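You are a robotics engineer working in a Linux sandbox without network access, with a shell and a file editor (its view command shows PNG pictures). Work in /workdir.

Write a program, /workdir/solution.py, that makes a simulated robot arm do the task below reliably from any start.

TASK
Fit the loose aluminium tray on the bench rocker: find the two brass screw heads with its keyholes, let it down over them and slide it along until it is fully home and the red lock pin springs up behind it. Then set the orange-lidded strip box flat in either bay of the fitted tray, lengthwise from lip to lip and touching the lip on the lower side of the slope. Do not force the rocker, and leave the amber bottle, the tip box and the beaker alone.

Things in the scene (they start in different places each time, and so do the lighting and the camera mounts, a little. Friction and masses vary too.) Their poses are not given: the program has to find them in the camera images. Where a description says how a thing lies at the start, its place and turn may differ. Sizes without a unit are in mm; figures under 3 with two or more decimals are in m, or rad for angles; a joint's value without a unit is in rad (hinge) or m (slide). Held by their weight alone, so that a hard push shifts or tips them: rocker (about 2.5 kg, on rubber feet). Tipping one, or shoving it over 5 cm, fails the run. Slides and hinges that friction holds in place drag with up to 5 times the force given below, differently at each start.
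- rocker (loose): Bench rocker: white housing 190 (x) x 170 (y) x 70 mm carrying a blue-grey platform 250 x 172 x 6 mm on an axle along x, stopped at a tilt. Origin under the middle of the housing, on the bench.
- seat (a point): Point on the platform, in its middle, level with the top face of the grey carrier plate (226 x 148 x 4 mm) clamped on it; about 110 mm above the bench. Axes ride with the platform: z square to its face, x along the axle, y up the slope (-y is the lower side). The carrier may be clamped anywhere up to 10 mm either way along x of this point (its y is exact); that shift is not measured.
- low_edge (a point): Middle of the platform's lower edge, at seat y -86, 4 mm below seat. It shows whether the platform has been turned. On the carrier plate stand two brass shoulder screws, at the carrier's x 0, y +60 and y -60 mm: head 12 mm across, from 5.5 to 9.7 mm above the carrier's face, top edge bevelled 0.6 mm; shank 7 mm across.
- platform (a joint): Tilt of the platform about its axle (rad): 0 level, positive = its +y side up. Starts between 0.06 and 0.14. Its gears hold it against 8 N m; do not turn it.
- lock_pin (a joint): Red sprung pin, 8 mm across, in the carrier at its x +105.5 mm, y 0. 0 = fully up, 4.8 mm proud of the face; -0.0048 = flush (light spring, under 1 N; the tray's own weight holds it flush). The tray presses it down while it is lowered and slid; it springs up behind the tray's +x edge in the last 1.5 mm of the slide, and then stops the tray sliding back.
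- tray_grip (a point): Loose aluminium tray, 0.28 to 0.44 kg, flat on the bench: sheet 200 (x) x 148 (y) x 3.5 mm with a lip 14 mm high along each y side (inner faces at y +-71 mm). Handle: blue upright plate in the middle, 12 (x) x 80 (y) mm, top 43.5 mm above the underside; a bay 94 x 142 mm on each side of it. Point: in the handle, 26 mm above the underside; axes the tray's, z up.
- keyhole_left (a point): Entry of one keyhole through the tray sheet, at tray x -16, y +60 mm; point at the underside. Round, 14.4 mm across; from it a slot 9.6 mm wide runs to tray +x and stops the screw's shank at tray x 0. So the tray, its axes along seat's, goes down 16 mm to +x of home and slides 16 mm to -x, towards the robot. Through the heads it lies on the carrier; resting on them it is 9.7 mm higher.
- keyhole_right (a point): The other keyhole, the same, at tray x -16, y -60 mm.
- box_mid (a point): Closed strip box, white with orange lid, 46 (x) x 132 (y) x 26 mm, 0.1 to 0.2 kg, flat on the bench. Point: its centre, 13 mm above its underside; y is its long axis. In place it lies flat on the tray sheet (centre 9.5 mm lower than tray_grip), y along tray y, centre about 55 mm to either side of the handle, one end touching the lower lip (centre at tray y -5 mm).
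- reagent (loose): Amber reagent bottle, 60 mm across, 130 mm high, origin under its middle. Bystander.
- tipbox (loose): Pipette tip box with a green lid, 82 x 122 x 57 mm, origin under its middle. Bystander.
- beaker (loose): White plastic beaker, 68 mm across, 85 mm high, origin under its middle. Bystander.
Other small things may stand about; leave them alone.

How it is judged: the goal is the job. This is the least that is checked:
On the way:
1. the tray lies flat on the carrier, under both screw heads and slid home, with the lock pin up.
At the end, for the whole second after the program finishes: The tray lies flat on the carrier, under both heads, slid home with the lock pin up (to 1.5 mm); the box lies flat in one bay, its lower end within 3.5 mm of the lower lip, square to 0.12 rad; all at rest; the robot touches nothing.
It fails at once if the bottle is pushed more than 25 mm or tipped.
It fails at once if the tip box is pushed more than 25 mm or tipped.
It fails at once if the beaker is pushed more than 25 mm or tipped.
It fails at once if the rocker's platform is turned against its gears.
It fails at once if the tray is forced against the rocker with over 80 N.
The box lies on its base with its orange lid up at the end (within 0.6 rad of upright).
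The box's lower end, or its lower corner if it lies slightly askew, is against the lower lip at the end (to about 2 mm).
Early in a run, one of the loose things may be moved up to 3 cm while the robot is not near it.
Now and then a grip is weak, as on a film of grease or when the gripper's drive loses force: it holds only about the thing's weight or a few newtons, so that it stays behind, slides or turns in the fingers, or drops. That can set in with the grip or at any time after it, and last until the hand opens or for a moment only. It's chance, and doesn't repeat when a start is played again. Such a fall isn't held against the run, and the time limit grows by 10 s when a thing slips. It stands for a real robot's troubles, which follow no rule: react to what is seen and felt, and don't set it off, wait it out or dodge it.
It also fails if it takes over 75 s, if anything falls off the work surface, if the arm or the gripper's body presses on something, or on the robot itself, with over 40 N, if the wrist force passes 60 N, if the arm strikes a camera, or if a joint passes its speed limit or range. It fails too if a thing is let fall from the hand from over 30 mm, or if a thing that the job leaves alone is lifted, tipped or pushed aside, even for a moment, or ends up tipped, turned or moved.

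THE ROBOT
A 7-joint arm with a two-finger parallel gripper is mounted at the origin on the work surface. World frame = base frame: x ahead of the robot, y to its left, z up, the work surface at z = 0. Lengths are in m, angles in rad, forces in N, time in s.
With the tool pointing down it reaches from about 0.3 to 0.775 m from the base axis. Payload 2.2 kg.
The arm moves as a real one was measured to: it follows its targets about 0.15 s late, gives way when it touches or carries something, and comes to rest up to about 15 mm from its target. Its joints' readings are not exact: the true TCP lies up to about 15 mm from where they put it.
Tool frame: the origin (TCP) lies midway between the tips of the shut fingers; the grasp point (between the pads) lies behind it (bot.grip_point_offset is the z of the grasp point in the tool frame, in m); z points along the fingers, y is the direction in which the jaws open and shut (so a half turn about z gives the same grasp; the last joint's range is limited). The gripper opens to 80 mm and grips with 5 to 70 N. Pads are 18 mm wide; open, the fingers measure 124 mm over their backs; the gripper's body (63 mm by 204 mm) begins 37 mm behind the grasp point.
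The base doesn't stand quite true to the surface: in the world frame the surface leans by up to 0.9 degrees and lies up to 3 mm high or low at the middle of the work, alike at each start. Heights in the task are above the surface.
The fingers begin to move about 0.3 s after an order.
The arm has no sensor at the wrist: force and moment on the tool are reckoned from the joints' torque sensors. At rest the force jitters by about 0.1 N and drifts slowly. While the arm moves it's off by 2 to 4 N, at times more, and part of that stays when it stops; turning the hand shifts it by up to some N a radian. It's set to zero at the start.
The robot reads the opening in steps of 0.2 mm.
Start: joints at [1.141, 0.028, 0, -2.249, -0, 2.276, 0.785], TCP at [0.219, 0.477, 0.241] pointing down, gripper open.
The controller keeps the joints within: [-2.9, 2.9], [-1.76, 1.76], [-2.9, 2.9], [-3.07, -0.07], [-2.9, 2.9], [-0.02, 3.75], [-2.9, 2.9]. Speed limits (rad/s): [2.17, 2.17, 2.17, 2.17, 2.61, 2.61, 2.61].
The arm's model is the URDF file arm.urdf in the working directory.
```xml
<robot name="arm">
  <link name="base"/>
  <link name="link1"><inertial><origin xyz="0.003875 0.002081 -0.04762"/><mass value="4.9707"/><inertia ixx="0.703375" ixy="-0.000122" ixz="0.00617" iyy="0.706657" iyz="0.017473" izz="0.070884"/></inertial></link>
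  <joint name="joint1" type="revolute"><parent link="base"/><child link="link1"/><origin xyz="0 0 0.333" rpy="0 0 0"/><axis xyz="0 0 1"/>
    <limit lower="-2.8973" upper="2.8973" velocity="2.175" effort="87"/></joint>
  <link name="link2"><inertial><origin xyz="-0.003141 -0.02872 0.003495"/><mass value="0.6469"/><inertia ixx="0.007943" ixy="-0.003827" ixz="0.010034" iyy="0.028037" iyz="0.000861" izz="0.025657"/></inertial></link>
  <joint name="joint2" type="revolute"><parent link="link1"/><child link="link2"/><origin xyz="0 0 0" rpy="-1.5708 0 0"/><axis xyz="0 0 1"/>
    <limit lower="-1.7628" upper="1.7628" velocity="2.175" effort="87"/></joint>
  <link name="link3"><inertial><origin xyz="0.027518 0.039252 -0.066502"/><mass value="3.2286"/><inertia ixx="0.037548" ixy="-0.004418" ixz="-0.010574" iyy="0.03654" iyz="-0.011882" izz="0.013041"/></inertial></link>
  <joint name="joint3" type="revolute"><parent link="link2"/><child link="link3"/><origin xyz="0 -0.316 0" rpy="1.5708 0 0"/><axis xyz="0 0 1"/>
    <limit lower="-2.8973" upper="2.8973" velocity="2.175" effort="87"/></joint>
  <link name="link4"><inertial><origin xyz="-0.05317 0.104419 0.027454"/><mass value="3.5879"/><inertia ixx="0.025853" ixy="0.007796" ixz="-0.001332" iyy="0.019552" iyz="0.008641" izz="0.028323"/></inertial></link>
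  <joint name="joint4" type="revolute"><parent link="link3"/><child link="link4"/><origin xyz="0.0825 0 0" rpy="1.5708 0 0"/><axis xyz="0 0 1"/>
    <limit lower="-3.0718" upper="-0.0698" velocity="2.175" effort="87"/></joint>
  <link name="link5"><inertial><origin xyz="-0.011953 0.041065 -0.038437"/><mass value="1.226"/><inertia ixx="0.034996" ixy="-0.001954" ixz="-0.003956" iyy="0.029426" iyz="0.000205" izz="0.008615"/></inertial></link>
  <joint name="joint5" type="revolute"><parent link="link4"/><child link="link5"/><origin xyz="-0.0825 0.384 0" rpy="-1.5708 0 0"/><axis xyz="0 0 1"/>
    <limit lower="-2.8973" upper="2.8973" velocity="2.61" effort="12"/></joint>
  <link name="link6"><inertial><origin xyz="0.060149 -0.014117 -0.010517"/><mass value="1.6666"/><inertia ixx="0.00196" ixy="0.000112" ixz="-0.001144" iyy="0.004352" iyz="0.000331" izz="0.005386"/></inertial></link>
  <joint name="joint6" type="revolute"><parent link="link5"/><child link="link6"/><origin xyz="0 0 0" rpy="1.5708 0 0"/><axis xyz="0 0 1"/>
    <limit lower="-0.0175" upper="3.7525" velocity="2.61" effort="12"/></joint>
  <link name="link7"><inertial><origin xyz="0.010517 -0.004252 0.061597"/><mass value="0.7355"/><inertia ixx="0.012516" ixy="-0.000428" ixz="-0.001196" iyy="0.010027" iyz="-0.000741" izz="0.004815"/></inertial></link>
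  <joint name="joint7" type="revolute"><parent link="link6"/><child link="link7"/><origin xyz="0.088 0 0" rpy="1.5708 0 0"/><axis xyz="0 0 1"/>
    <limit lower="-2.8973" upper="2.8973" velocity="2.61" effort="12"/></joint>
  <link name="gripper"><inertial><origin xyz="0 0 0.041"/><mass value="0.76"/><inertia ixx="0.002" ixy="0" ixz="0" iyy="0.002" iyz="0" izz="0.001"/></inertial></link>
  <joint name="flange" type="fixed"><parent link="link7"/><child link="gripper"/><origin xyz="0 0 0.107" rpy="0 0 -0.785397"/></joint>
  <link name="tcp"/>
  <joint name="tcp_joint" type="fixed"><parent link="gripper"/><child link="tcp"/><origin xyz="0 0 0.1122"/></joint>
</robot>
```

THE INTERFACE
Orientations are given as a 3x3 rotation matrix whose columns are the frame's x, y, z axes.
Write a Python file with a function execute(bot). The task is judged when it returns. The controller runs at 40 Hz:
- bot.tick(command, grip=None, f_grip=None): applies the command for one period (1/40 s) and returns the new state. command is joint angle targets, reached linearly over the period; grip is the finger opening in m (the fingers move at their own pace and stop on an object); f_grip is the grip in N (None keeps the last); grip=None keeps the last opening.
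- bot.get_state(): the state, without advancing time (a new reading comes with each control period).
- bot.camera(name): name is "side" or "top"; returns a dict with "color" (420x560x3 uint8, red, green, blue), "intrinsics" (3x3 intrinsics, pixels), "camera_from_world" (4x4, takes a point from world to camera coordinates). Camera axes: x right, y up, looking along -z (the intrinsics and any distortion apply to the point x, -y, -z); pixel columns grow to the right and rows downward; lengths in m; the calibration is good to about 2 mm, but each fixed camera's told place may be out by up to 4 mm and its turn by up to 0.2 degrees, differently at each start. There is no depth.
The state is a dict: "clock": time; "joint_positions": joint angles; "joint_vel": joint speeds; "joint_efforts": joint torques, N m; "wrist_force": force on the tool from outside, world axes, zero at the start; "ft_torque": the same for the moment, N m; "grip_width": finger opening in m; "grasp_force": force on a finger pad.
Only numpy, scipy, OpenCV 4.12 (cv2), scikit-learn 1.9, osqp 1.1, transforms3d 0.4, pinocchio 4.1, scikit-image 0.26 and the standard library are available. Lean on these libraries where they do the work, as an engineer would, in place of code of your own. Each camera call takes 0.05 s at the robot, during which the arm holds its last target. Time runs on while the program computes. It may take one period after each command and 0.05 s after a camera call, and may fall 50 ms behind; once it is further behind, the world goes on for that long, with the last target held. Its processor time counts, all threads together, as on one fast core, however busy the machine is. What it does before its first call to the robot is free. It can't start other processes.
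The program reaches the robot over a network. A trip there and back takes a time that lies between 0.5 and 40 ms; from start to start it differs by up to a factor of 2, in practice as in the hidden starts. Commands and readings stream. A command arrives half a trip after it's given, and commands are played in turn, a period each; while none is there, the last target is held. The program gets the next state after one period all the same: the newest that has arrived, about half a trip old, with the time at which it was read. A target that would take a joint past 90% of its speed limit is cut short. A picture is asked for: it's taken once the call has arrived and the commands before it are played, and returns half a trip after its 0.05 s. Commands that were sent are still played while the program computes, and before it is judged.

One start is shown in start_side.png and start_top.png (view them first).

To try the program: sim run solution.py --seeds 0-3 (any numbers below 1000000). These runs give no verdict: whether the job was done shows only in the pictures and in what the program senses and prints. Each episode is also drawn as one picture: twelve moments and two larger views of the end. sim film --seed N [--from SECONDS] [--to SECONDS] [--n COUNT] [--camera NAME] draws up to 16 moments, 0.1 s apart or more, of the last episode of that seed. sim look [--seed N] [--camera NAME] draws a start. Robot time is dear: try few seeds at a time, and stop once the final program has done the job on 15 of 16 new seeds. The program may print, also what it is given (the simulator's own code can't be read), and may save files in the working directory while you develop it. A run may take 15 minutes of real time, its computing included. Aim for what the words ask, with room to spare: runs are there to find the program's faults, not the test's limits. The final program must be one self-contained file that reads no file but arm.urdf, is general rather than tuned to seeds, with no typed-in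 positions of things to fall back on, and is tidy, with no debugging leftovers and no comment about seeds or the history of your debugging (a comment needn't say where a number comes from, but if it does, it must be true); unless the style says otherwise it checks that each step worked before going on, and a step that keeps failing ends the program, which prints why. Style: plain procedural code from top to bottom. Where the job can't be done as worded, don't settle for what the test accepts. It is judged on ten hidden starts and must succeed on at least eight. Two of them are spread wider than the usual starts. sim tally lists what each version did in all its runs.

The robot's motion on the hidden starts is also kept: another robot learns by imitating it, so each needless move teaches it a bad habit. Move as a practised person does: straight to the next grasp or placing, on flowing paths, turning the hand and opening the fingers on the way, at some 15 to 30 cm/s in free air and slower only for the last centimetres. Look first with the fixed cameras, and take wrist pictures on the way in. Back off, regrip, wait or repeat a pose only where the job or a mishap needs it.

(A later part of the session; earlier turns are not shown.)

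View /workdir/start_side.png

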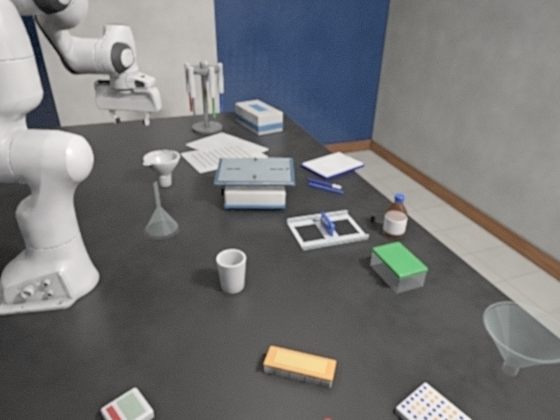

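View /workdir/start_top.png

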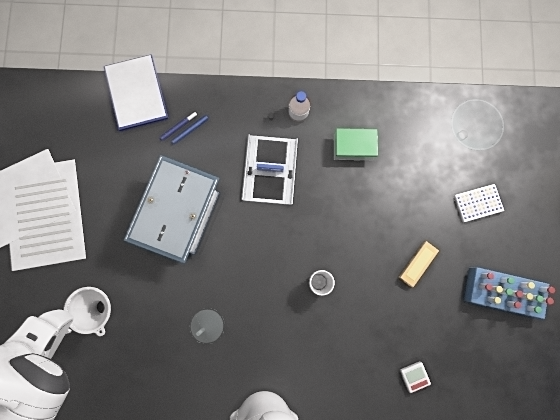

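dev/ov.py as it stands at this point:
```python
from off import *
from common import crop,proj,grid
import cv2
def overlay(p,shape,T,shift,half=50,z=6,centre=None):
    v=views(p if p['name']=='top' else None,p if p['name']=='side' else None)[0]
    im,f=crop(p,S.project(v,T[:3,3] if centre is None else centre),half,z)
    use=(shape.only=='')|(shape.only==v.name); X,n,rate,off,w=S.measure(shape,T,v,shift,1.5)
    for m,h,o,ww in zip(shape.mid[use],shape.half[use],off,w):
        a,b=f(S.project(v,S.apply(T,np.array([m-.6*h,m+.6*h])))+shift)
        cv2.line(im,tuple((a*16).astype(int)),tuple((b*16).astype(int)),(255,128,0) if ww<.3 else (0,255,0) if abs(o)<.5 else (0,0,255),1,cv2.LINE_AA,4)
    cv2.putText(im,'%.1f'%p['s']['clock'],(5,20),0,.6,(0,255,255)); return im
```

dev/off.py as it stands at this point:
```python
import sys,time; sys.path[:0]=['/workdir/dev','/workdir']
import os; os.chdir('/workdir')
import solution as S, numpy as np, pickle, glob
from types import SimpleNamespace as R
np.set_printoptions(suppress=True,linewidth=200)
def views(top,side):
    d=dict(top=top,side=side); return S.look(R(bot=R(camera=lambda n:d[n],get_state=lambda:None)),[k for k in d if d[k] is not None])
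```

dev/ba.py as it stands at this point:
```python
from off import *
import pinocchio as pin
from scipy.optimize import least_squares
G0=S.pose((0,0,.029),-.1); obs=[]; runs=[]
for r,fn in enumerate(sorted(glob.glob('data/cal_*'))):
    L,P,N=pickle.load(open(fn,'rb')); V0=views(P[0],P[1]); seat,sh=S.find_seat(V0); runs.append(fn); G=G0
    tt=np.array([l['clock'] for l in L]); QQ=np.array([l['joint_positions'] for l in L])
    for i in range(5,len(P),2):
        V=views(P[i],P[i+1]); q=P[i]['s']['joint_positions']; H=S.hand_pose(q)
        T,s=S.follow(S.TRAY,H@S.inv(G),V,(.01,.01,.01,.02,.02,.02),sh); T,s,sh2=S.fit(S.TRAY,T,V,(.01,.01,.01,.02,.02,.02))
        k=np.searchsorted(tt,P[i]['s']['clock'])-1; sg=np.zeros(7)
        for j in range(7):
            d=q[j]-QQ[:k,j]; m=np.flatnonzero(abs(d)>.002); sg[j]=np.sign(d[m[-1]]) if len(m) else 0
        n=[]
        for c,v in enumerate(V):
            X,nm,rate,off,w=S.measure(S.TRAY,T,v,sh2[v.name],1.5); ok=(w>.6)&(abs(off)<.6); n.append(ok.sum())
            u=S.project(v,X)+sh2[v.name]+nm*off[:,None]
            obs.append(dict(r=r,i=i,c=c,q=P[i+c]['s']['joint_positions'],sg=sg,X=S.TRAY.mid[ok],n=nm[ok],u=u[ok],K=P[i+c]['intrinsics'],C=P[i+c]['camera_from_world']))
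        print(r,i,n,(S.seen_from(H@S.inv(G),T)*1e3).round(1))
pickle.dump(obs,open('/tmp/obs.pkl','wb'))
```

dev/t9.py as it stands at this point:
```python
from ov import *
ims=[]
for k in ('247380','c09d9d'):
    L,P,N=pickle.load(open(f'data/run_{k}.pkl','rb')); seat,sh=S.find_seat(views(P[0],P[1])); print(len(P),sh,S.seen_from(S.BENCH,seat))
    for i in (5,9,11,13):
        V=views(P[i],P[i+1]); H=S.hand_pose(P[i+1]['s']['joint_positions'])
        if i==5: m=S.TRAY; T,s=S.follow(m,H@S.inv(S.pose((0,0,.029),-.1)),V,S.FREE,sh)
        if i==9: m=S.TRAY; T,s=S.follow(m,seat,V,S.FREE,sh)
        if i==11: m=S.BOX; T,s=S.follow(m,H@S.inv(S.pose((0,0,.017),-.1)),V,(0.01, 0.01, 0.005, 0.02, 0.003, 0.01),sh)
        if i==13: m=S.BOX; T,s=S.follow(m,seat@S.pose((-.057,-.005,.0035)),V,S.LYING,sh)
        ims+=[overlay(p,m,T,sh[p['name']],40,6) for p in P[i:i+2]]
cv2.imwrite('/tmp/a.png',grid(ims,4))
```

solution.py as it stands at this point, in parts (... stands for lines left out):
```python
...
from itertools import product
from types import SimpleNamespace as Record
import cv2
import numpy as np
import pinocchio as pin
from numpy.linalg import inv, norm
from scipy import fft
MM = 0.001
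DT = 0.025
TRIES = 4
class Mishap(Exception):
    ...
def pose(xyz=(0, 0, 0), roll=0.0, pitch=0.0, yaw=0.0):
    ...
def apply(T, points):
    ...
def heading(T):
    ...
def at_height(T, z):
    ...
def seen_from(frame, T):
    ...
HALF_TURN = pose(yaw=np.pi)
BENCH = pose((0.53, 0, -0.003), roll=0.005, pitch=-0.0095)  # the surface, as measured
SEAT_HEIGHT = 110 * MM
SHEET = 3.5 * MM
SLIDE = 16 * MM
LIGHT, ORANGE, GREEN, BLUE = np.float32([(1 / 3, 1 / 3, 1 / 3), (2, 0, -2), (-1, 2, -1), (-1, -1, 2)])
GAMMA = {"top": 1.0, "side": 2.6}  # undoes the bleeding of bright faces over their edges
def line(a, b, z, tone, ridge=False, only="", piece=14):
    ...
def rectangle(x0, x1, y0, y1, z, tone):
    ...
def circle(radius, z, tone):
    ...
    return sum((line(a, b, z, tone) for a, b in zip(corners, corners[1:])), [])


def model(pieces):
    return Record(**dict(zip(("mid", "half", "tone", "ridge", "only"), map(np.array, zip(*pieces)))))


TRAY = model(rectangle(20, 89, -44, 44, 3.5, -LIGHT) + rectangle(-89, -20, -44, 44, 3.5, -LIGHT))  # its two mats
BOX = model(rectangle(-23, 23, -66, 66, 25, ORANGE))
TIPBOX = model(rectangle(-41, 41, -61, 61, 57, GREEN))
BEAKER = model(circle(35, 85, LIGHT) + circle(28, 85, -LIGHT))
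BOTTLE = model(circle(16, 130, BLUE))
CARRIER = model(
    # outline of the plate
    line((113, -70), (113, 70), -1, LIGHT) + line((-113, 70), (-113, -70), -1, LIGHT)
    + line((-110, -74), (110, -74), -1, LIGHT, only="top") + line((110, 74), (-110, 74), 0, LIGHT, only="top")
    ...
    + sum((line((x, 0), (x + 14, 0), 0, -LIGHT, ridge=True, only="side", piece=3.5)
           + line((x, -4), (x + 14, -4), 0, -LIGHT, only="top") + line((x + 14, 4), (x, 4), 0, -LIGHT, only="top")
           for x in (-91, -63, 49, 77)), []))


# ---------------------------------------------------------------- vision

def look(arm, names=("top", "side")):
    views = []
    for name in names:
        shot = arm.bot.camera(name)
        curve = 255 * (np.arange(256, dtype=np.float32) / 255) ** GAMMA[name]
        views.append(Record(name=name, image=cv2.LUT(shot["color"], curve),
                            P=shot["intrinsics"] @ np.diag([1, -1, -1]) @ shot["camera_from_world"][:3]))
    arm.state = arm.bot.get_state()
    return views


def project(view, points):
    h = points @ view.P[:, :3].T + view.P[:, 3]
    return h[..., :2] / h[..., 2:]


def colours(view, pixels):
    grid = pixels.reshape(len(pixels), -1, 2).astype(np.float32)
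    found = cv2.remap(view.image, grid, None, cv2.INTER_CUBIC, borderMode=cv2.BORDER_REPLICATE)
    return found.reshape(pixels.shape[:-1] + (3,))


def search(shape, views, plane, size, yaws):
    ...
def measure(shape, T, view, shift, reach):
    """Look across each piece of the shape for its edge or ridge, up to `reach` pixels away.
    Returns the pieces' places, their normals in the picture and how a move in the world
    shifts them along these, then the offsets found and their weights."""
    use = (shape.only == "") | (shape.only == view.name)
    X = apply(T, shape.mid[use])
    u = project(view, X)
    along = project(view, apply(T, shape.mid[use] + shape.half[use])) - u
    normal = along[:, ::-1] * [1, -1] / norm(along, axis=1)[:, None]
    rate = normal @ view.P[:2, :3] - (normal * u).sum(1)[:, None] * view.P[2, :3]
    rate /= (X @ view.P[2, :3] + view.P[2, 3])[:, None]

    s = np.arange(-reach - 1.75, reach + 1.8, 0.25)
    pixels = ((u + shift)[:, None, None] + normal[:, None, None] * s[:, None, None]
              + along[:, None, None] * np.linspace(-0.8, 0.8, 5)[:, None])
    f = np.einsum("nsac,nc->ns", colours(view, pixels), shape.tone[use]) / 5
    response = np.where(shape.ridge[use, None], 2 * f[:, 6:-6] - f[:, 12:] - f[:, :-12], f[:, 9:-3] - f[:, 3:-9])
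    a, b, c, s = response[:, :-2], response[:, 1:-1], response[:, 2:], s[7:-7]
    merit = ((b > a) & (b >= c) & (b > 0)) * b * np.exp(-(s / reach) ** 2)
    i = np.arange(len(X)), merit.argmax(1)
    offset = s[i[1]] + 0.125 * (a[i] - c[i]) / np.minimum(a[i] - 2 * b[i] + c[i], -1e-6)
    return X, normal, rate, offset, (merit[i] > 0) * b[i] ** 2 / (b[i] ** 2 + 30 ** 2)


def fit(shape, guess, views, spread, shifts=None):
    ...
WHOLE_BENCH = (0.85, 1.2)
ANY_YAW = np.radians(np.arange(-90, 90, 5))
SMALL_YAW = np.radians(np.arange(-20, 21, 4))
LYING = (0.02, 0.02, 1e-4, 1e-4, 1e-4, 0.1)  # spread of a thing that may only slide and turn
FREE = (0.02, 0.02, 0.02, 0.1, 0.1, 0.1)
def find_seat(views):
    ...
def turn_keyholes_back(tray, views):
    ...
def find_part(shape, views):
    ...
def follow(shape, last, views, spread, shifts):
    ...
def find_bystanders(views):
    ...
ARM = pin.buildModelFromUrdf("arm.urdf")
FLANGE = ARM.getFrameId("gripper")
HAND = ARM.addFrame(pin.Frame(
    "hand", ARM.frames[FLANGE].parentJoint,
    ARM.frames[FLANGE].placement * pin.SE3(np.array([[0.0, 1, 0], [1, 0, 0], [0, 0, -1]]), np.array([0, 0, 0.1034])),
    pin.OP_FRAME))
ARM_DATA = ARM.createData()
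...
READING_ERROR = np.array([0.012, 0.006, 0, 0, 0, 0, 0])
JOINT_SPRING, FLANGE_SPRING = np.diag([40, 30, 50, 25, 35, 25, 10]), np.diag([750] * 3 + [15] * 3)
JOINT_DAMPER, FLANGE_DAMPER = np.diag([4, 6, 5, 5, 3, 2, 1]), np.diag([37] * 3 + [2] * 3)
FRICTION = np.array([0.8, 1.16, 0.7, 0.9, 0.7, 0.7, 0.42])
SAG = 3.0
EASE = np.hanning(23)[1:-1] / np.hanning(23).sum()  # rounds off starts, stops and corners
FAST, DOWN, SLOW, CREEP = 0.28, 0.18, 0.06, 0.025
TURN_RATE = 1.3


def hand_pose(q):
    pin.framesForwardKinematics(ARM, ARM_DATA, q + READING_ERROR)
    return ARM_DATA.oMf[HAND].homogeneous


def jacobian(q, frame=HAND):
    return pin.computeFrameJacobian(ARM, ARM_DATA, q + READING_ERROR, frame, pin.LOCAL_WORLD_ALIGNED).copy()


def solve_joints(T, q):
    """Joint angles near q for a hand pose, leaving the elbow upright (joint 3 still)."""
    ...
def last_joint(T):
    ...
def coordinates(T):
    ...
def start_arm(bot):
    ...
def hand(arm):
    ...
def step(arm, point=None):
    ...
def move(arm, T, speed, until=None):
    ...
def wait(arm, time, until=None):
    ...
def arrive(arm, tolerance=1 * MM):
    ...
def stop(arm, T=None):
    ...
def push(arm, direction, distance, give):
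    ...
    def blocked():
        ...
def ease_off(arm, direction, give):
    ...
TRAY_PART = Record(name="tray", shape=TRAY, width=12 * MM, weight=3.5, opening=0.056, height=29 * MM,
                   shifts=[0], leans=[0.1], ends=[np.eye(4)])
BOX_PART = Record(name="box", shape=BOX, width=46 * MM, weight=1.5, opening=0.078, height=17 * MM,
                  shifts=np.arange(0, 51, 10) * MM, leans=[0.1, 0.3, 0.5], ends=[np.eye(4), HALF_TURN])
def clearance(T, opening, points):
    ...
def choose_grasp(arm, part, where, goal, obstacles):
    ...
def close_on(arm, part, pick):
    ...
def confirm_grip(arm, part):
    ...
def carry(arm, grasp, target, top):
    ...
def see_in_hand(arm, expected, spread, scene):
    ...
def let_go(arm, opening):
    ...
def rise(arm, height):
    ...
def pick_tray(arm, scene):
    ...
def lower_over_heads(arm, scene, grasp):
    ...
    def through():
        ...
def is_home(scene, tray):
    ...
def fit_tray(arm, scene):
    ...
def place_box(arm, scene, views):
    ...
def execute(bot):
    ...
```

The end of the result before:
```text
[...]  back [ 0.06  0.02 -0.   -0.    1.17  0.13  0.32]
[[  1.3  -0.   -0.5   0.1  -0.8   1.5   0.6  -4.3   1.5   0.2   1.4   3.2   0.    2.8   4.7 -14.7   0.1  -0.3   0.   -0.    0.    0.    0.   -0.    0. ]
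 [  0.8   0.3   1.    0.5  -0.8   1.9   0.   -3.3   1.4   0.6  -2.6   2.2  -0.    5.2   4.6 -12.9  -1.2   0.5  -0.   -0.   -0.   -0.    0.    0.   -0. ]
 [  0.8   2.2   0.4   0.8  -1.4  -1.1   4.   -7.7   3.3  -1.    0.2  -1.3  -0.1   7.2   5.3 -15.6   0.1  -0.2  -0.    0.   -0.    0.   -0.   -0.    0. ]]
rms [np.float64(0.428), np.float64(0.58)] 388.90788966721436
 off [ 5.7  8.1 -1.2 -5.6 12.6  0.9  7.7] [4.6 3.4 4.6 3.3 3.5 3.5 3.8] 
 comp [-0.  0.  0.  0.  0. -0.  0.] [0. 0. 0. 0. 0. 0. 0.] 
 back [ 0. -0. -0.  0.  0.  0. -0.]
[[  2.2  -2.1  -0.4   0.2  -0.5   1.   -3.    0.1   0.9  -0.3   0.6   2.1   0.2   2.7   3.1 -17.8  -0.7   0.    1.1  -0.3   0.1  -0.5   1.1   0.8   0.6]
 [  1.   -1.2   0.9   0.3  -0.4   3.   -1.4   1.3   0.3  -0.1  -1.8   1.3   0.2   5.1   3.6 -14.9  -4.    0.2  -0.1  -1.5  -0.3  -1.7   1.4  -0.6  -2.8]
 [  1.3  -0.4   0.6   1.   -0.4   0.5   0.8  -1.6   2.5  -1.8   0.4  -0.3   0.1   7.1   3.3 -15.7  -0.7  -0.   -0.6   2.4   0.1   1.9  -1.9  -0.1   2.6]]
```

```bash
cd /workdir; python - <<'E'
s=open('solution.py').read()
s=s.replace('''def look(arm, names=("top", "side")):
    views = []
    for name in names:
        shot = arm.bot.camera(name)
        curve = 255 * (np.arange(256, dtype=np.float32) / 255) ** GAMMA[name]
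        views.append(Record(name=name, image=cv2.LUT(shot["color"], curve),
                            P=shot["intrinsics"] @ np.diag([1, -1, -1]) @ shot["camera_from_world"][:3]))
    arm.state = arm.bot.get_state()
    return views
''','''def look(arm, names=("top", "side")):
    views = []
    for name in names:
        shot = arm.bot.camera(name)
        arm.state = arm.bot.get_state()
        curve = 255 * (np.arange(256, dtype=np.float32) / 255) ** GAMMA[name]
        views.append(Record(name=name, image=cv2.LUT(shot["color"], curve),
                            P=shot["intrinsics"] @ np.diag([1, -1, -1]) @ shot["camera_from_world"][:3],
                            eye=inv(shot["camera_from_world"])[:3, 3], arm=arm_balls(arm.state["joint_positions"])))
    return views


def behind_arm(view, points):
    rays, balls = points - view.eye, view.arm[:, :3] - view.eye
    length = norm(rays, axis=1)[:, None]
    nearest = (rays @ balls.T / length).clip(0, length)
    return ((balls ** 2).sum(1) + nearest * (nearest - 2 * rays @ balls.T / length) < view.arm[:, 3] ** 2).any(1)
''')
s=s.replace('''def jacobian(q, frame=HAND):''','''def arm_balls(q):
    """Balls (centre, radius) that about cover the arm, to tell what it hides."""
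    hand_pose(q)
    rods = [(7, (-0.06, 0.06, 0.135), (0.06, -0.06, 0.135), 0.035), (7, (0, 0, -0.03), (0, 0, 0.08), 0.052),
            (7, (0.03, 0.03, 0.07), (0.05, 0.05, 0.075), 0.038), (6, (0, 0, -0.01), (0.08, 0, 0), 0.06),
            (5, (0, 0.02, 0), (0, 0.085, -0.005), 0.06), (5, (0, 0.08, -0.05), (0, 0.03, -0.2), 0.045),
            (5, (0, 0, -0.22), (0, 0, -0.36), 0.065), (4, (0, 0, -0.055), (0, 0, 0.055), 0.07),
            (3, (0, 0, -0.25), (0.03, 0, -0.03), 0.075)]
    return np.vstack([np.c_[apply(ARM_DATA.oMi[joint].homogeneous, np.linspace(a, b, 5)), [radius] * 5]
                      for joint, a, b, radius in rods])


def jacobian(q, frame=HAND):''')
s=s.replace('''    return X, normal, rate, offset, (merit[i] > 0) * b[i] ** 2 / (b[i] ** 2 + 30 ** 2)''','''    return X, normal, rate, offset, ((merit[i] > 0) & ~behind_arm(view, X)) * b[i] ** 2 / (b[i] ** 2 + 30 ** 2)''')
s=s.replace('''TRAY = model(rectangle(20, 89, -44, 44, 3.5, -LIGHT) + rectangle(-89, -20, -44, 44, 3.5, -LIGHT))  # its two mats
''','''TRAY = model(rectangle(20, 89, -44, 44, 3.5, -LIGHT) + rectangle(-89, -20, -44, 44, 3.5, -LIGHT))  # its two mats
TRAY.only = np.where(abs(TRAY.mid[:, 0]) < 21 * MM, "top", "")  # from the side the handle is in the way
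''')
open('solution.py','w').write(s)
s=open('dev/off.py').read()
s=s.replace("def views(top,side):\n","def views(top,side,s=None):\n    s=s or (top or side).get('s') or dict(joint_positions=np.array([1.141,.028,0,-2.249,0,2.276,.785]))\n").replace("lambda:None","lambda:s")
open('dev/off.py','w').write(s)
E
cd dev; cat > t10.py <<'E'
from ov import *
L,P,N=pickle.load(open(sorted(glob.glob('data/cal_*'))[0],'rb')); ims=[]
for i in (3,4,7,8,17,18,21,22,23,24,25,26):
    p=P[i]; v=views(p if p['name']=='top' else None,p if p['name']=='side' else None)[0]
    im,f=crop(p,S.project(v,S.hand_pose(p['s']['joint_positions'])[:3,3]+[-.06,0,.1]),120,2); m=np.zeros(im.shape[:2],np.uint8)
    for b in v.arm: cv2.circle(m,tuple(f(S.project(v,b[:3])).astype(int)),int(2*420*b[3]/(b[:3]@v.P[2,:3]+v.P[2,3])),255,-1)
    cv2.drawContours(im,cv2.findContours(m,cv2.RETR_LIST,cv2.CHAIN_APPROX_NONE)[0],-1,(0,0,255),1); ims.append(im)
cv2.imwrite('/tmp/a.png',grid(ims,4))
E
python t10.py
```

View /tmp/a.png

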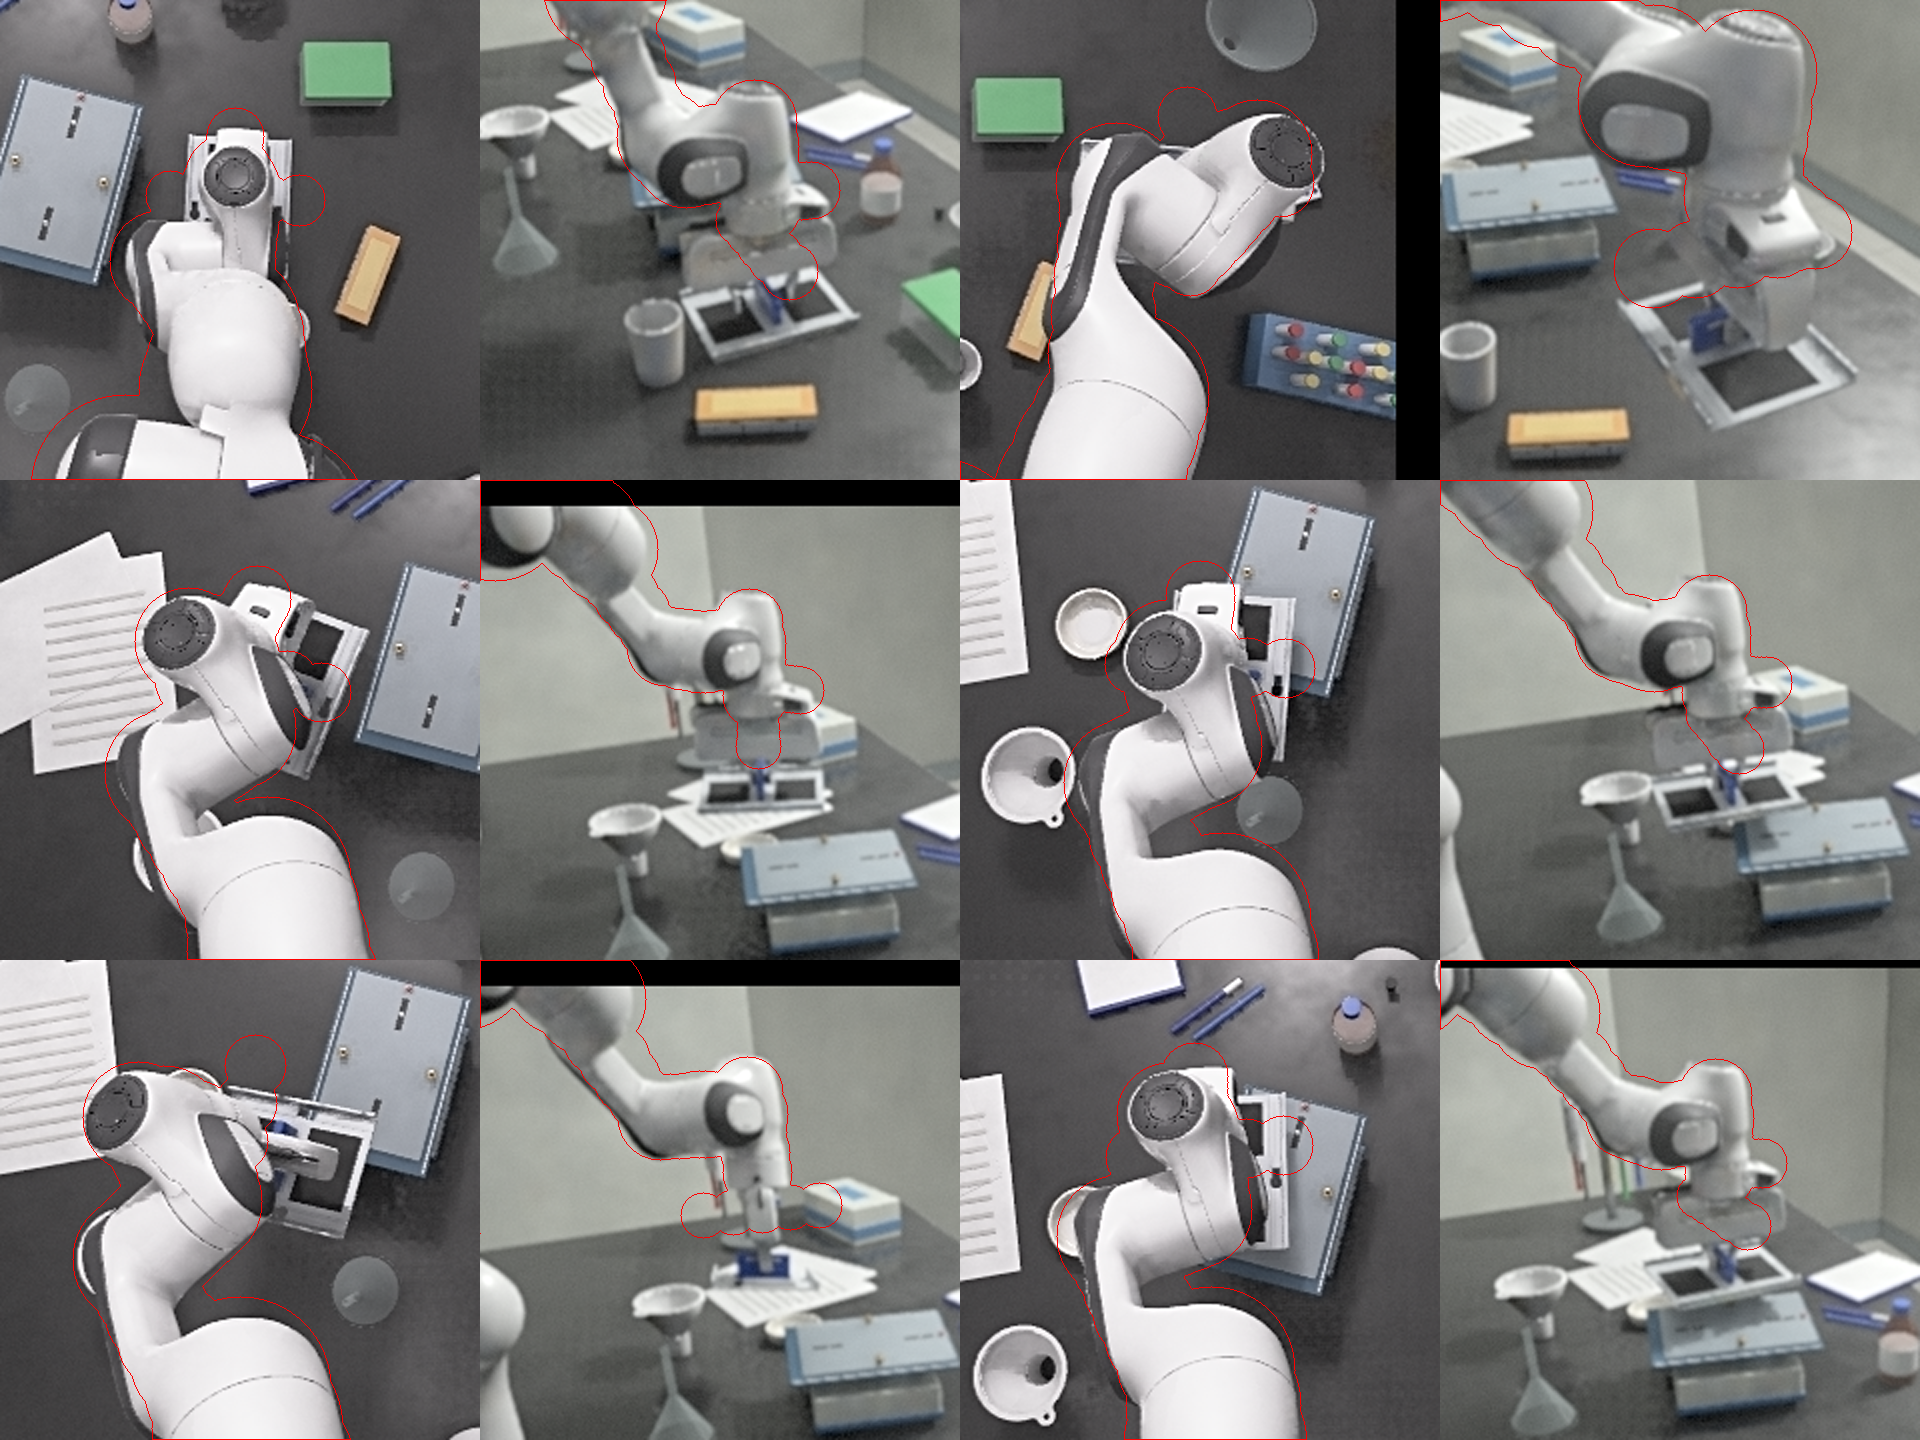

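```bash
cd /workdir; python - <<'E'
s=open('solution.py').read()
s=s.replace("(7, (-0.06, 0.06, 0.135), (0.06, -0.06, 0.135), 0.035)","(7, (-0.055, -0.055, 0.145), (0.055, 0.055, 0.145), 0.031)").replace("(5, (0, 0.02, 0), (0, 0.085, -0.005), 0.06)","(5, (0, -0.022, 0), (0, 0.085, -0.005), 0.06)").replace("(0.05, 0.05, 0.075), 0.038","(0.042, 0.042, 0.075), 0.038")
open('solution.py','w').write(s)
E
cd dev; cat > ba3.py <<'E'
from off import *
import pinocchio as pin
from scipy.optimize import least_squares
S.READING_ERROR=np.zeros(7); obs=[]; fns=sorted(glob.glob('data/cal_*')); nr=len(fns)
for r,fn in enumerate(fns):
    L,P,N=pickle.load(open(fn,'rb')); tt=np.array([l['clock'] for l in L]); QQ=np.array([l['joint_positions'] for l in L])
    for i in range(5,len(P)):
        p=P[i]; q=p['s']['joint_positions']; k=np.searchsorted(tt,p['s']['clock'])-1; sg=np.zeros(7)
        for j in range(7):
            d=q[j]-QQ[:k,j]; m=np.flatnonzero(abs(d)>.002); sg[j]=np.sign(d[m[-1]]) if len(m) else 0
        c=int(p['name']=='side')
        obs.append(dict(r=r,i=i,c=c,q=q,sg=sg,v=views(*[(p,None),(None,p)][c])[0],K=p['intrinsics'],C=p['camera_from_world'],g=pin.computeGeneralizedGravity(S.ARM,S.ARM_DATA,q).copy()))
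def se(x): return pin.SE3(pin.exp3(x[3:]),x[:3]).homogeneous
def tr(p,o):
    e=p[21+25*o['r']:][:25]
    return se(e[6*o['c']:][:6])@o['C']@S.hand_pose(o['q']+p[:7]+e[18:]-p[7:14]*o['g']-p[14:21]*o['sg'])@S.inv(S.pose((0,0,.029),-.1))@se(e[12:18])
def meas(p,reach):
    for o in obs:
        T=S.inv(o['C'])@tr(p,o); v=o['v']; X,nm,rate,off,w=S.measure(S.TRAY,T,v,np.zeros(2),reach); ok=w>.7
        o.update(X=S.apply(S.inv(T),X)[ok],n=nm[ok],u=(S.project(v,X)+nm*off[:,None])[ok])
def run(so,sc,sb,perrun=1e-6,p=None,fs=.3,show=True):
    sig=np.r_[[so]*7,[sc]*7,[sb]*7,np.tile(np.r_[[.0023]*3,[.002]*3,[.0023]*3,[.002]*3,.0002,.01,.01,.03,.001,.001,[perrun]*7],nr)]
    def res(z,split=False):
        p=z*sig; out=[]
        for o in obs:
            Y=S.apply(tr(p,o),o['X'])*[1,-1,-1]@o['K'].T
            out.append(((Y[:,:2]/Y[:,2:]-o['u'])*o['n']).sum(1))
        if split: return out
        r=np.concatenate(out); return np.r_[np.sign(r)*fs*np.sqrt(np.log1p((r/fs)**2))/.3,z]
    r=least_squares(res,(p/sig).clip(-3,3),max_nfev=12); p=r.x*sig; sd=np.sqrt(np.diag(np.linalg.inv(r.jac.T@r.jac)))*sig
    o=res(r.x,True); print('mad',[(1.5*np.median(abs(np.concatenate(o[c::2])))).round(3) for c in (0,1)],r.cost)
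    if show: print(' off',(p[:7]*1e3).round(1),(sd[:7]*1e3).round(1),'\n comp',(p[7:14]*1e3).round(3),(sd[7:14]*1e3).round(2),'\n back',(p[14:21]*1e3).round(2),(sd[14:21]*1e3).round(2)); print((p[21:].reshape(nr,25)*1e3).round(1))
    return p
p=np.zeros(21+25*nr); p[:7]=np.array([5.7,8.5,-1.1,-5.6,12.7,.7,7.9])*1e-3
for r in range(nr): p[21+25*r+13:][:3]=.005,.003,-.016
for reach,fs in ((4,1),(3,.6),(2,.3)): meas(p,reach); p=run(.02,1e-9,1e-9,p=p,fs=fs,show=reach==2)
p1=run(.02,2e-4,1e-9,p=p); run(.02,2e-4,.002,p=p1); run(.02,2e-4,1e-9,.005,p=p1)
E
OMP_NUM_THREADS=1 python ba3.py
```

```text
mad [np.float64(0.186), np.float64(0.186)] 609.3938772783436
mad [np.float64(0.183), np.float64(0.17)] 421.8344381678906
mad [np.float64(0.155), np.float64(0.16)] 237.100447716896
 off [ 4.2  8.6  0.6 -4.7 11.6  1.1  9.8] [2.6 1.1 2.6 1.1 1.3 1.5 1.6] 
 comp [-0. -0. -0. -0. -0. -0.  0.] [0. 0. 0. 0. 0. 0. 0.] 
 back [-0. -0. -0. -0.  0. -0.  0.] [0. 0. 0. 0. 0. 0. 0.]
[[  1.8  -2.   -0.2  -0.2  -0.7   3.   -1.9   0.3   0.3  -1.1   2.1   2.    0.1   3.    4.  -15.9  -0.7   0.2   0.   -0.    0.    0.    0.    0.   -0. ]
 [  1.5  -1.8  -0.1   0.4  -0.1   3.9  -2.9   1.5   0.2  -0.3  -2.4   1.6   0.1   5.1   3.3 -13.5  -1.9   0.5  -0.   -0.   -0.    0.    0.    0.   -0. ]
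 [  1.4  -0.5   0.    1.   -0.3  -0.9  -0.2  -1.    3.6  -2.2  -0.5  -1.4   0.1   6.9   2.2 -11.3  -1.2  -0.2  -0.    0.   -0.   -0.   -0.   -0.    0. ]]
mad [np.float64(0.141), np.float64(0.154)] 211.90554454685423
 off [13.1 -8.3 -8.4  0.6 13.5 -3.8  8.9] [2.9 2.8 2.9 3.2 1.3 1.7 1.6] 
 comp [-0.     0.206 -0.064  0.528 -0.007 -0.038  0.001] [0.2  0.04 0.19 0.16 0.2  0.2  0.2 ] 
 back [ 0. -0.  0.  0.  0.  0.  0.] [0. 0. 0. 0. 0. 0. 0.]
[[  1.5  -1.1  -1.1   0.1  -0.7   2.4  -0.1  -2.6   1.1  -0.9   2.    2.8   0.    2.9   4.5 -14.8  -0.3   0.    0.   -0.    0.   -0.    0.   -0.   -0. ]
 [  0.9  -0.7  -0.6   0.5  -0.3   3.2  -1.3  -1.8   0.7   0.2  -2.6   2.4   0.    5.    3.9 -13.6  -1.4   0.5   0.   -0.   -0.    0.   -0.    0.   -0. ]
 [  1.    0.6   0.1   1.1  -0.6  -1.6   1.7  -4.3   4.1  -1.8  -0.6  -0.7  -0.1   6.9   3.1 -11.1  -0.8  -0.3  -0.    0.   -0.   -0.    0.   -0.    0. ]]
mad [np.float64(0.134), np.float64(0.157)] 209.97399479354996
 off [11.3 -8.2 -6.5  0.  13.  -3.8  9.1] [3.2 2.9 3.2 3.3 1.4 1.7 1.7] 
 comp [ 0.     0.205 -0.076  0.497 -0.008 -0.028  0.   ] [0.2  0.04 0.2  0.16 0.2  0.2  0.2 ] 
 back [ 0.08  0.12  0.    0.14  0.62 -0.06  1.03] [0.12 0.13 2.   0.11 0.66 0.23 0.78]
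[[  1.4  -1.   -1.    0.1  -0.7   2.3   0.   -2.4   1.2  -1.    2.    2.7   0.    2.9   4.6 -15.   -0.2  -0.    0.   -0.    0.   -0.    0.   -0.    0. ]
 [  0.9  -0.6  -0.6   0.4  -0.3   3.1  -1.3  -1.7   0.7   0.2  -2.6   2.3   0.    4.9   3.9 -13.6  -1.4   0.5   0.   -0.   -0.    0.   -0.    0.   -0. ]
 [  1.    0.7   0.2   1.1  -0.6  -1.6   1.7  -4.3   4.1  -1.8  -0.6  -0.6  -0.1   6.9   3.2 -11.3  -0.7  -0.3  -0.    0.   -0.   -0.   -0.   -0.    0. ]]
mad [np.float64(0.144), np.float64(0.148)] 208.40694597666374
 off [13.2 -8.3 -8.6  0.5 13.3 -3.8  8.6] [4.1 3.9 4.  4.2 3.1 3.3 3.3] 
 comp [-0.     0.209 -0.06   0.521 -0.006 -0.037  0.001] [0.2  0.04 0.19 0.16 0.2  0.2  0.2 ] 
 back [ 0.  0.  0.  0.  0. -0.  0.] [0. 0. 0. 0. 0. 0. 0.]
[[  1.8  -1.   -1.2   0.1  -1.1   1.   -0.8  -3.3   1.6  -0.8   1.    1.8   0.    2.9   4.7 -14.9  -0.3   0.    1.8  -0.9  -0.2  -0.5   0.2  -0.4   0.1]
 [  0.8  -0.6  -0.9   0.3  -0.5   3.1  -1.1  -1.6   0.7  -0.   -2.3   1.5   0.    4.9   3.6 -13.6  -1.1   0.2   1.4  -1.3  -1.3  -0.9   0.7   1.2  -1.2]
 [  0.8   0.4   0.5   1.4  -0.   -0.2   2.3  -3.7   3.6  -1.6   0.1   1.1  -0.1   7.    3.2 -11.1  -1.    0.   -2.4   1.7   0.9   1.4  -0.1  -1.    1.6]]
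```

```bash
cd /workdir; sed -i 's/^READING_ERROR = .*/READING_ERROR = np.array([4.2, 8.6, 0.6, -4.7, 11.6, 1.1, 9.8]) \/ 1000/' solution.py; cd dev; cat > fr.py <<'E'
from off import *
import pinocchio as pin
from scipy.optimize import minimize_scalar
for fn in sorted(glob.glob('data/cal_*')+glob.glob('data/exp1_*')):
    L,P,N=pickle.load(open(fn,'rb')); t=np.array([l['clock'] for l in L]); C=np.array([l['c'] for l in L]); Q=np.array([l['joint_positions'] for l in L]); V=np.array([l['joint_vel'] for l in L])
    A=np.gradient(V,t,axis=0); held=np.array([l['grasp_force']>20 for l in L]); ok=np.convolve(np.gradient(t)>.03,np.ones(13),'same')==0
    Jf=np.array([S.jacobian(q,S.FLANGE) for q in Q]); Jz=np.array([S.jacobian(q)[2] for q in Q]); K=S.JOINT_SPRING+Jf.transpose(0,2,1)@S.FLANGE_SPRING@Jf; D=S.JOINT_DAMPER+Jf.transpose(0,2,1)@S.FLANGE_DAMPER@Jf
    ine=np.array([pin.crba(S.ARM,S.ARM_DATA,q)@a for q,a in zip(Q,A)])
    def f(d,out=False):
        c=np.array([np.interp(t-d,t,C[:,j]) for j in range(7)]).T; tau=(K@(c-Q)[...,None]-D@V[...,None])[...,0]-ine
        i,j=np.nonzero((abs(V)>.012)&ok[:,None]); X=np.c_[np.eye(7)[j]*np.sign(V[i,j])[:,None],Jz[i,j],Jz[i,j]*held[i],np.eye(7)[j],np.eye(7)[j]*V[i,j][:,None]]; y=tau[i,j]
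        x=np.linalg.solve(X.T@X+np.eye(X.shape[1])*.01,X.T@y); r=(y-X@x).std()
        return (x,r) if out else r
    d=minimize_scalar(f,bounds=(.03,.15),method='bounded').x; x,r=f(d,True); print(round(d,3),round(r,2),'fr',x[:7].round(2),'load',x[7:9].round(1),'bias',x[9:16].round(2),'visc',x[16:].round(1))
E
python fr.py
cat > t11.py <<'E'
from off import *
G=S.pose((0,0,.029),-.1)
for fn in sorted(glob.glob('data/cal_*')):
    L,P,N=pickle.load(open(fn,'rb')); seat,sh=S.find_seat(views(P[0],P[1]))
    for sp in (S.FREE,(.02,.02,.02,.1,.002,.004)):
      R_=[]
      for i in (17,21,25,27,29,31,33):
        V=views(P[i],P[i+1]); H=S.hand_pose(P[i]['s']['joint_positions']); T,s=S.follow(S.TRAY,H@S.inv(G),V,sp,sh); R_.append(S.seen_from(H@S.inv(G),T)*1e3)
      print(np.mean(R_,0).round(1),np.std(R_,0).round(1),np.std(R_[2:],0).round(1))
E
python t11.py
```

```text
0.08 0.19 fr [0.77 1.29 0.   0.98 0.77 0.86 0.5 ] load [2.7 2.9] bias [ 0.01 -0.32  0.   -0.24 -0.03 -0.25  0.09] visc [ 0.3  0.5  0.   0.1  0.1 -0.  -0.1]
0.08 0.19 fr [0.77 1.31 0.   0.97 0.77 0.86 0.5 ] load [2.7 4.1] bias [ 0.   -0.3   0.   -0.26 -0.03 -0.26  0.09] visc [ 0.2  0.4  0.   0.1  0.1 -0.  -0.1]
0.08 0.19 fr [0.79 1.29 0.   0.98 0.77 0.87 0.5 ] load [2.8 2.9] bias [ 0.02 -0.25  0.   -0.3  -0.03 -0.26  0.09] visc [ 0.2  0.4  0.   0.1  0.1 -0.1 -0.1]
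0.081 0.15 fr [0.82 1.27 0.   0.94 0.75 0.91 0.5 ] load [3.9 4.1] bias [-0.03  0.28  0.   -0.73 -0.03 -0.4   0.09] visc [ 0.1  0.2  0.  -0.1  0.4  0.  -0.1]
0.074 0.15 fr [0.84 1.38 0.   0.97 0.79 0.87 0.48] load [4.  3.3] bias [-0.14  0.34  0.   -0.72 -0.03 -0.39  0.09] visc [-0.2  0.   0.  -0.4 -0.3  0.1 -0.1]
0.081 0.17 fr [ 0.83  1.35 -0.22  1.    0.71  0.78  0.47] load [4.8 3.8] bias [-0.13  0.81  0.22 -1.04 -0.09 -0.36  0.1 ] visc [-0.   0.4  0.  -0.2 -0.   0.4 -0. ]
[ -2.5  -1.2   2.8 -20.6  -1.3   5.6] [0.7 0.4 0.2 5.6 2.6 2.6] [0.1 0.3 0.2 1.7 1.4 2.6]
[ -2.4  -1.    2.6 -21.   -0.4   0.9] [0.7 0.5 0.2 5.7 0.2 0.4] [0.1 0.2 0.1 1.7 0.1 0.2]
[ -1.9   1.6   3.4 -21.   -3.3   1.3] [0.7 0.5 0.4 3.6 2.  2.7] [0.1 0.2 0.2 1.1 1.1 3.1]
[ -1.9   1.7   3.4 -21.1  -0.6   0.5] [0.7 0.5 0.4 2.8 0.3 0.6] [0.1 0.1 0.1 0.6 0.1 0.4]
[ -0.6   2.9   3.4 -12.7  -2.3  -1.3] [0.8 0.4 0.3 4.7 3.6 6.8] [0.2 0.2 0.1 1.4 1.  2.4]
[ -0.6   2.9   3.4 -12.4  -0.4   0.1] [0.9 0.1 0.3 4.4 0.2 0.5] [0.2 0.1 0.1 1.3 0.1 0.2]
```

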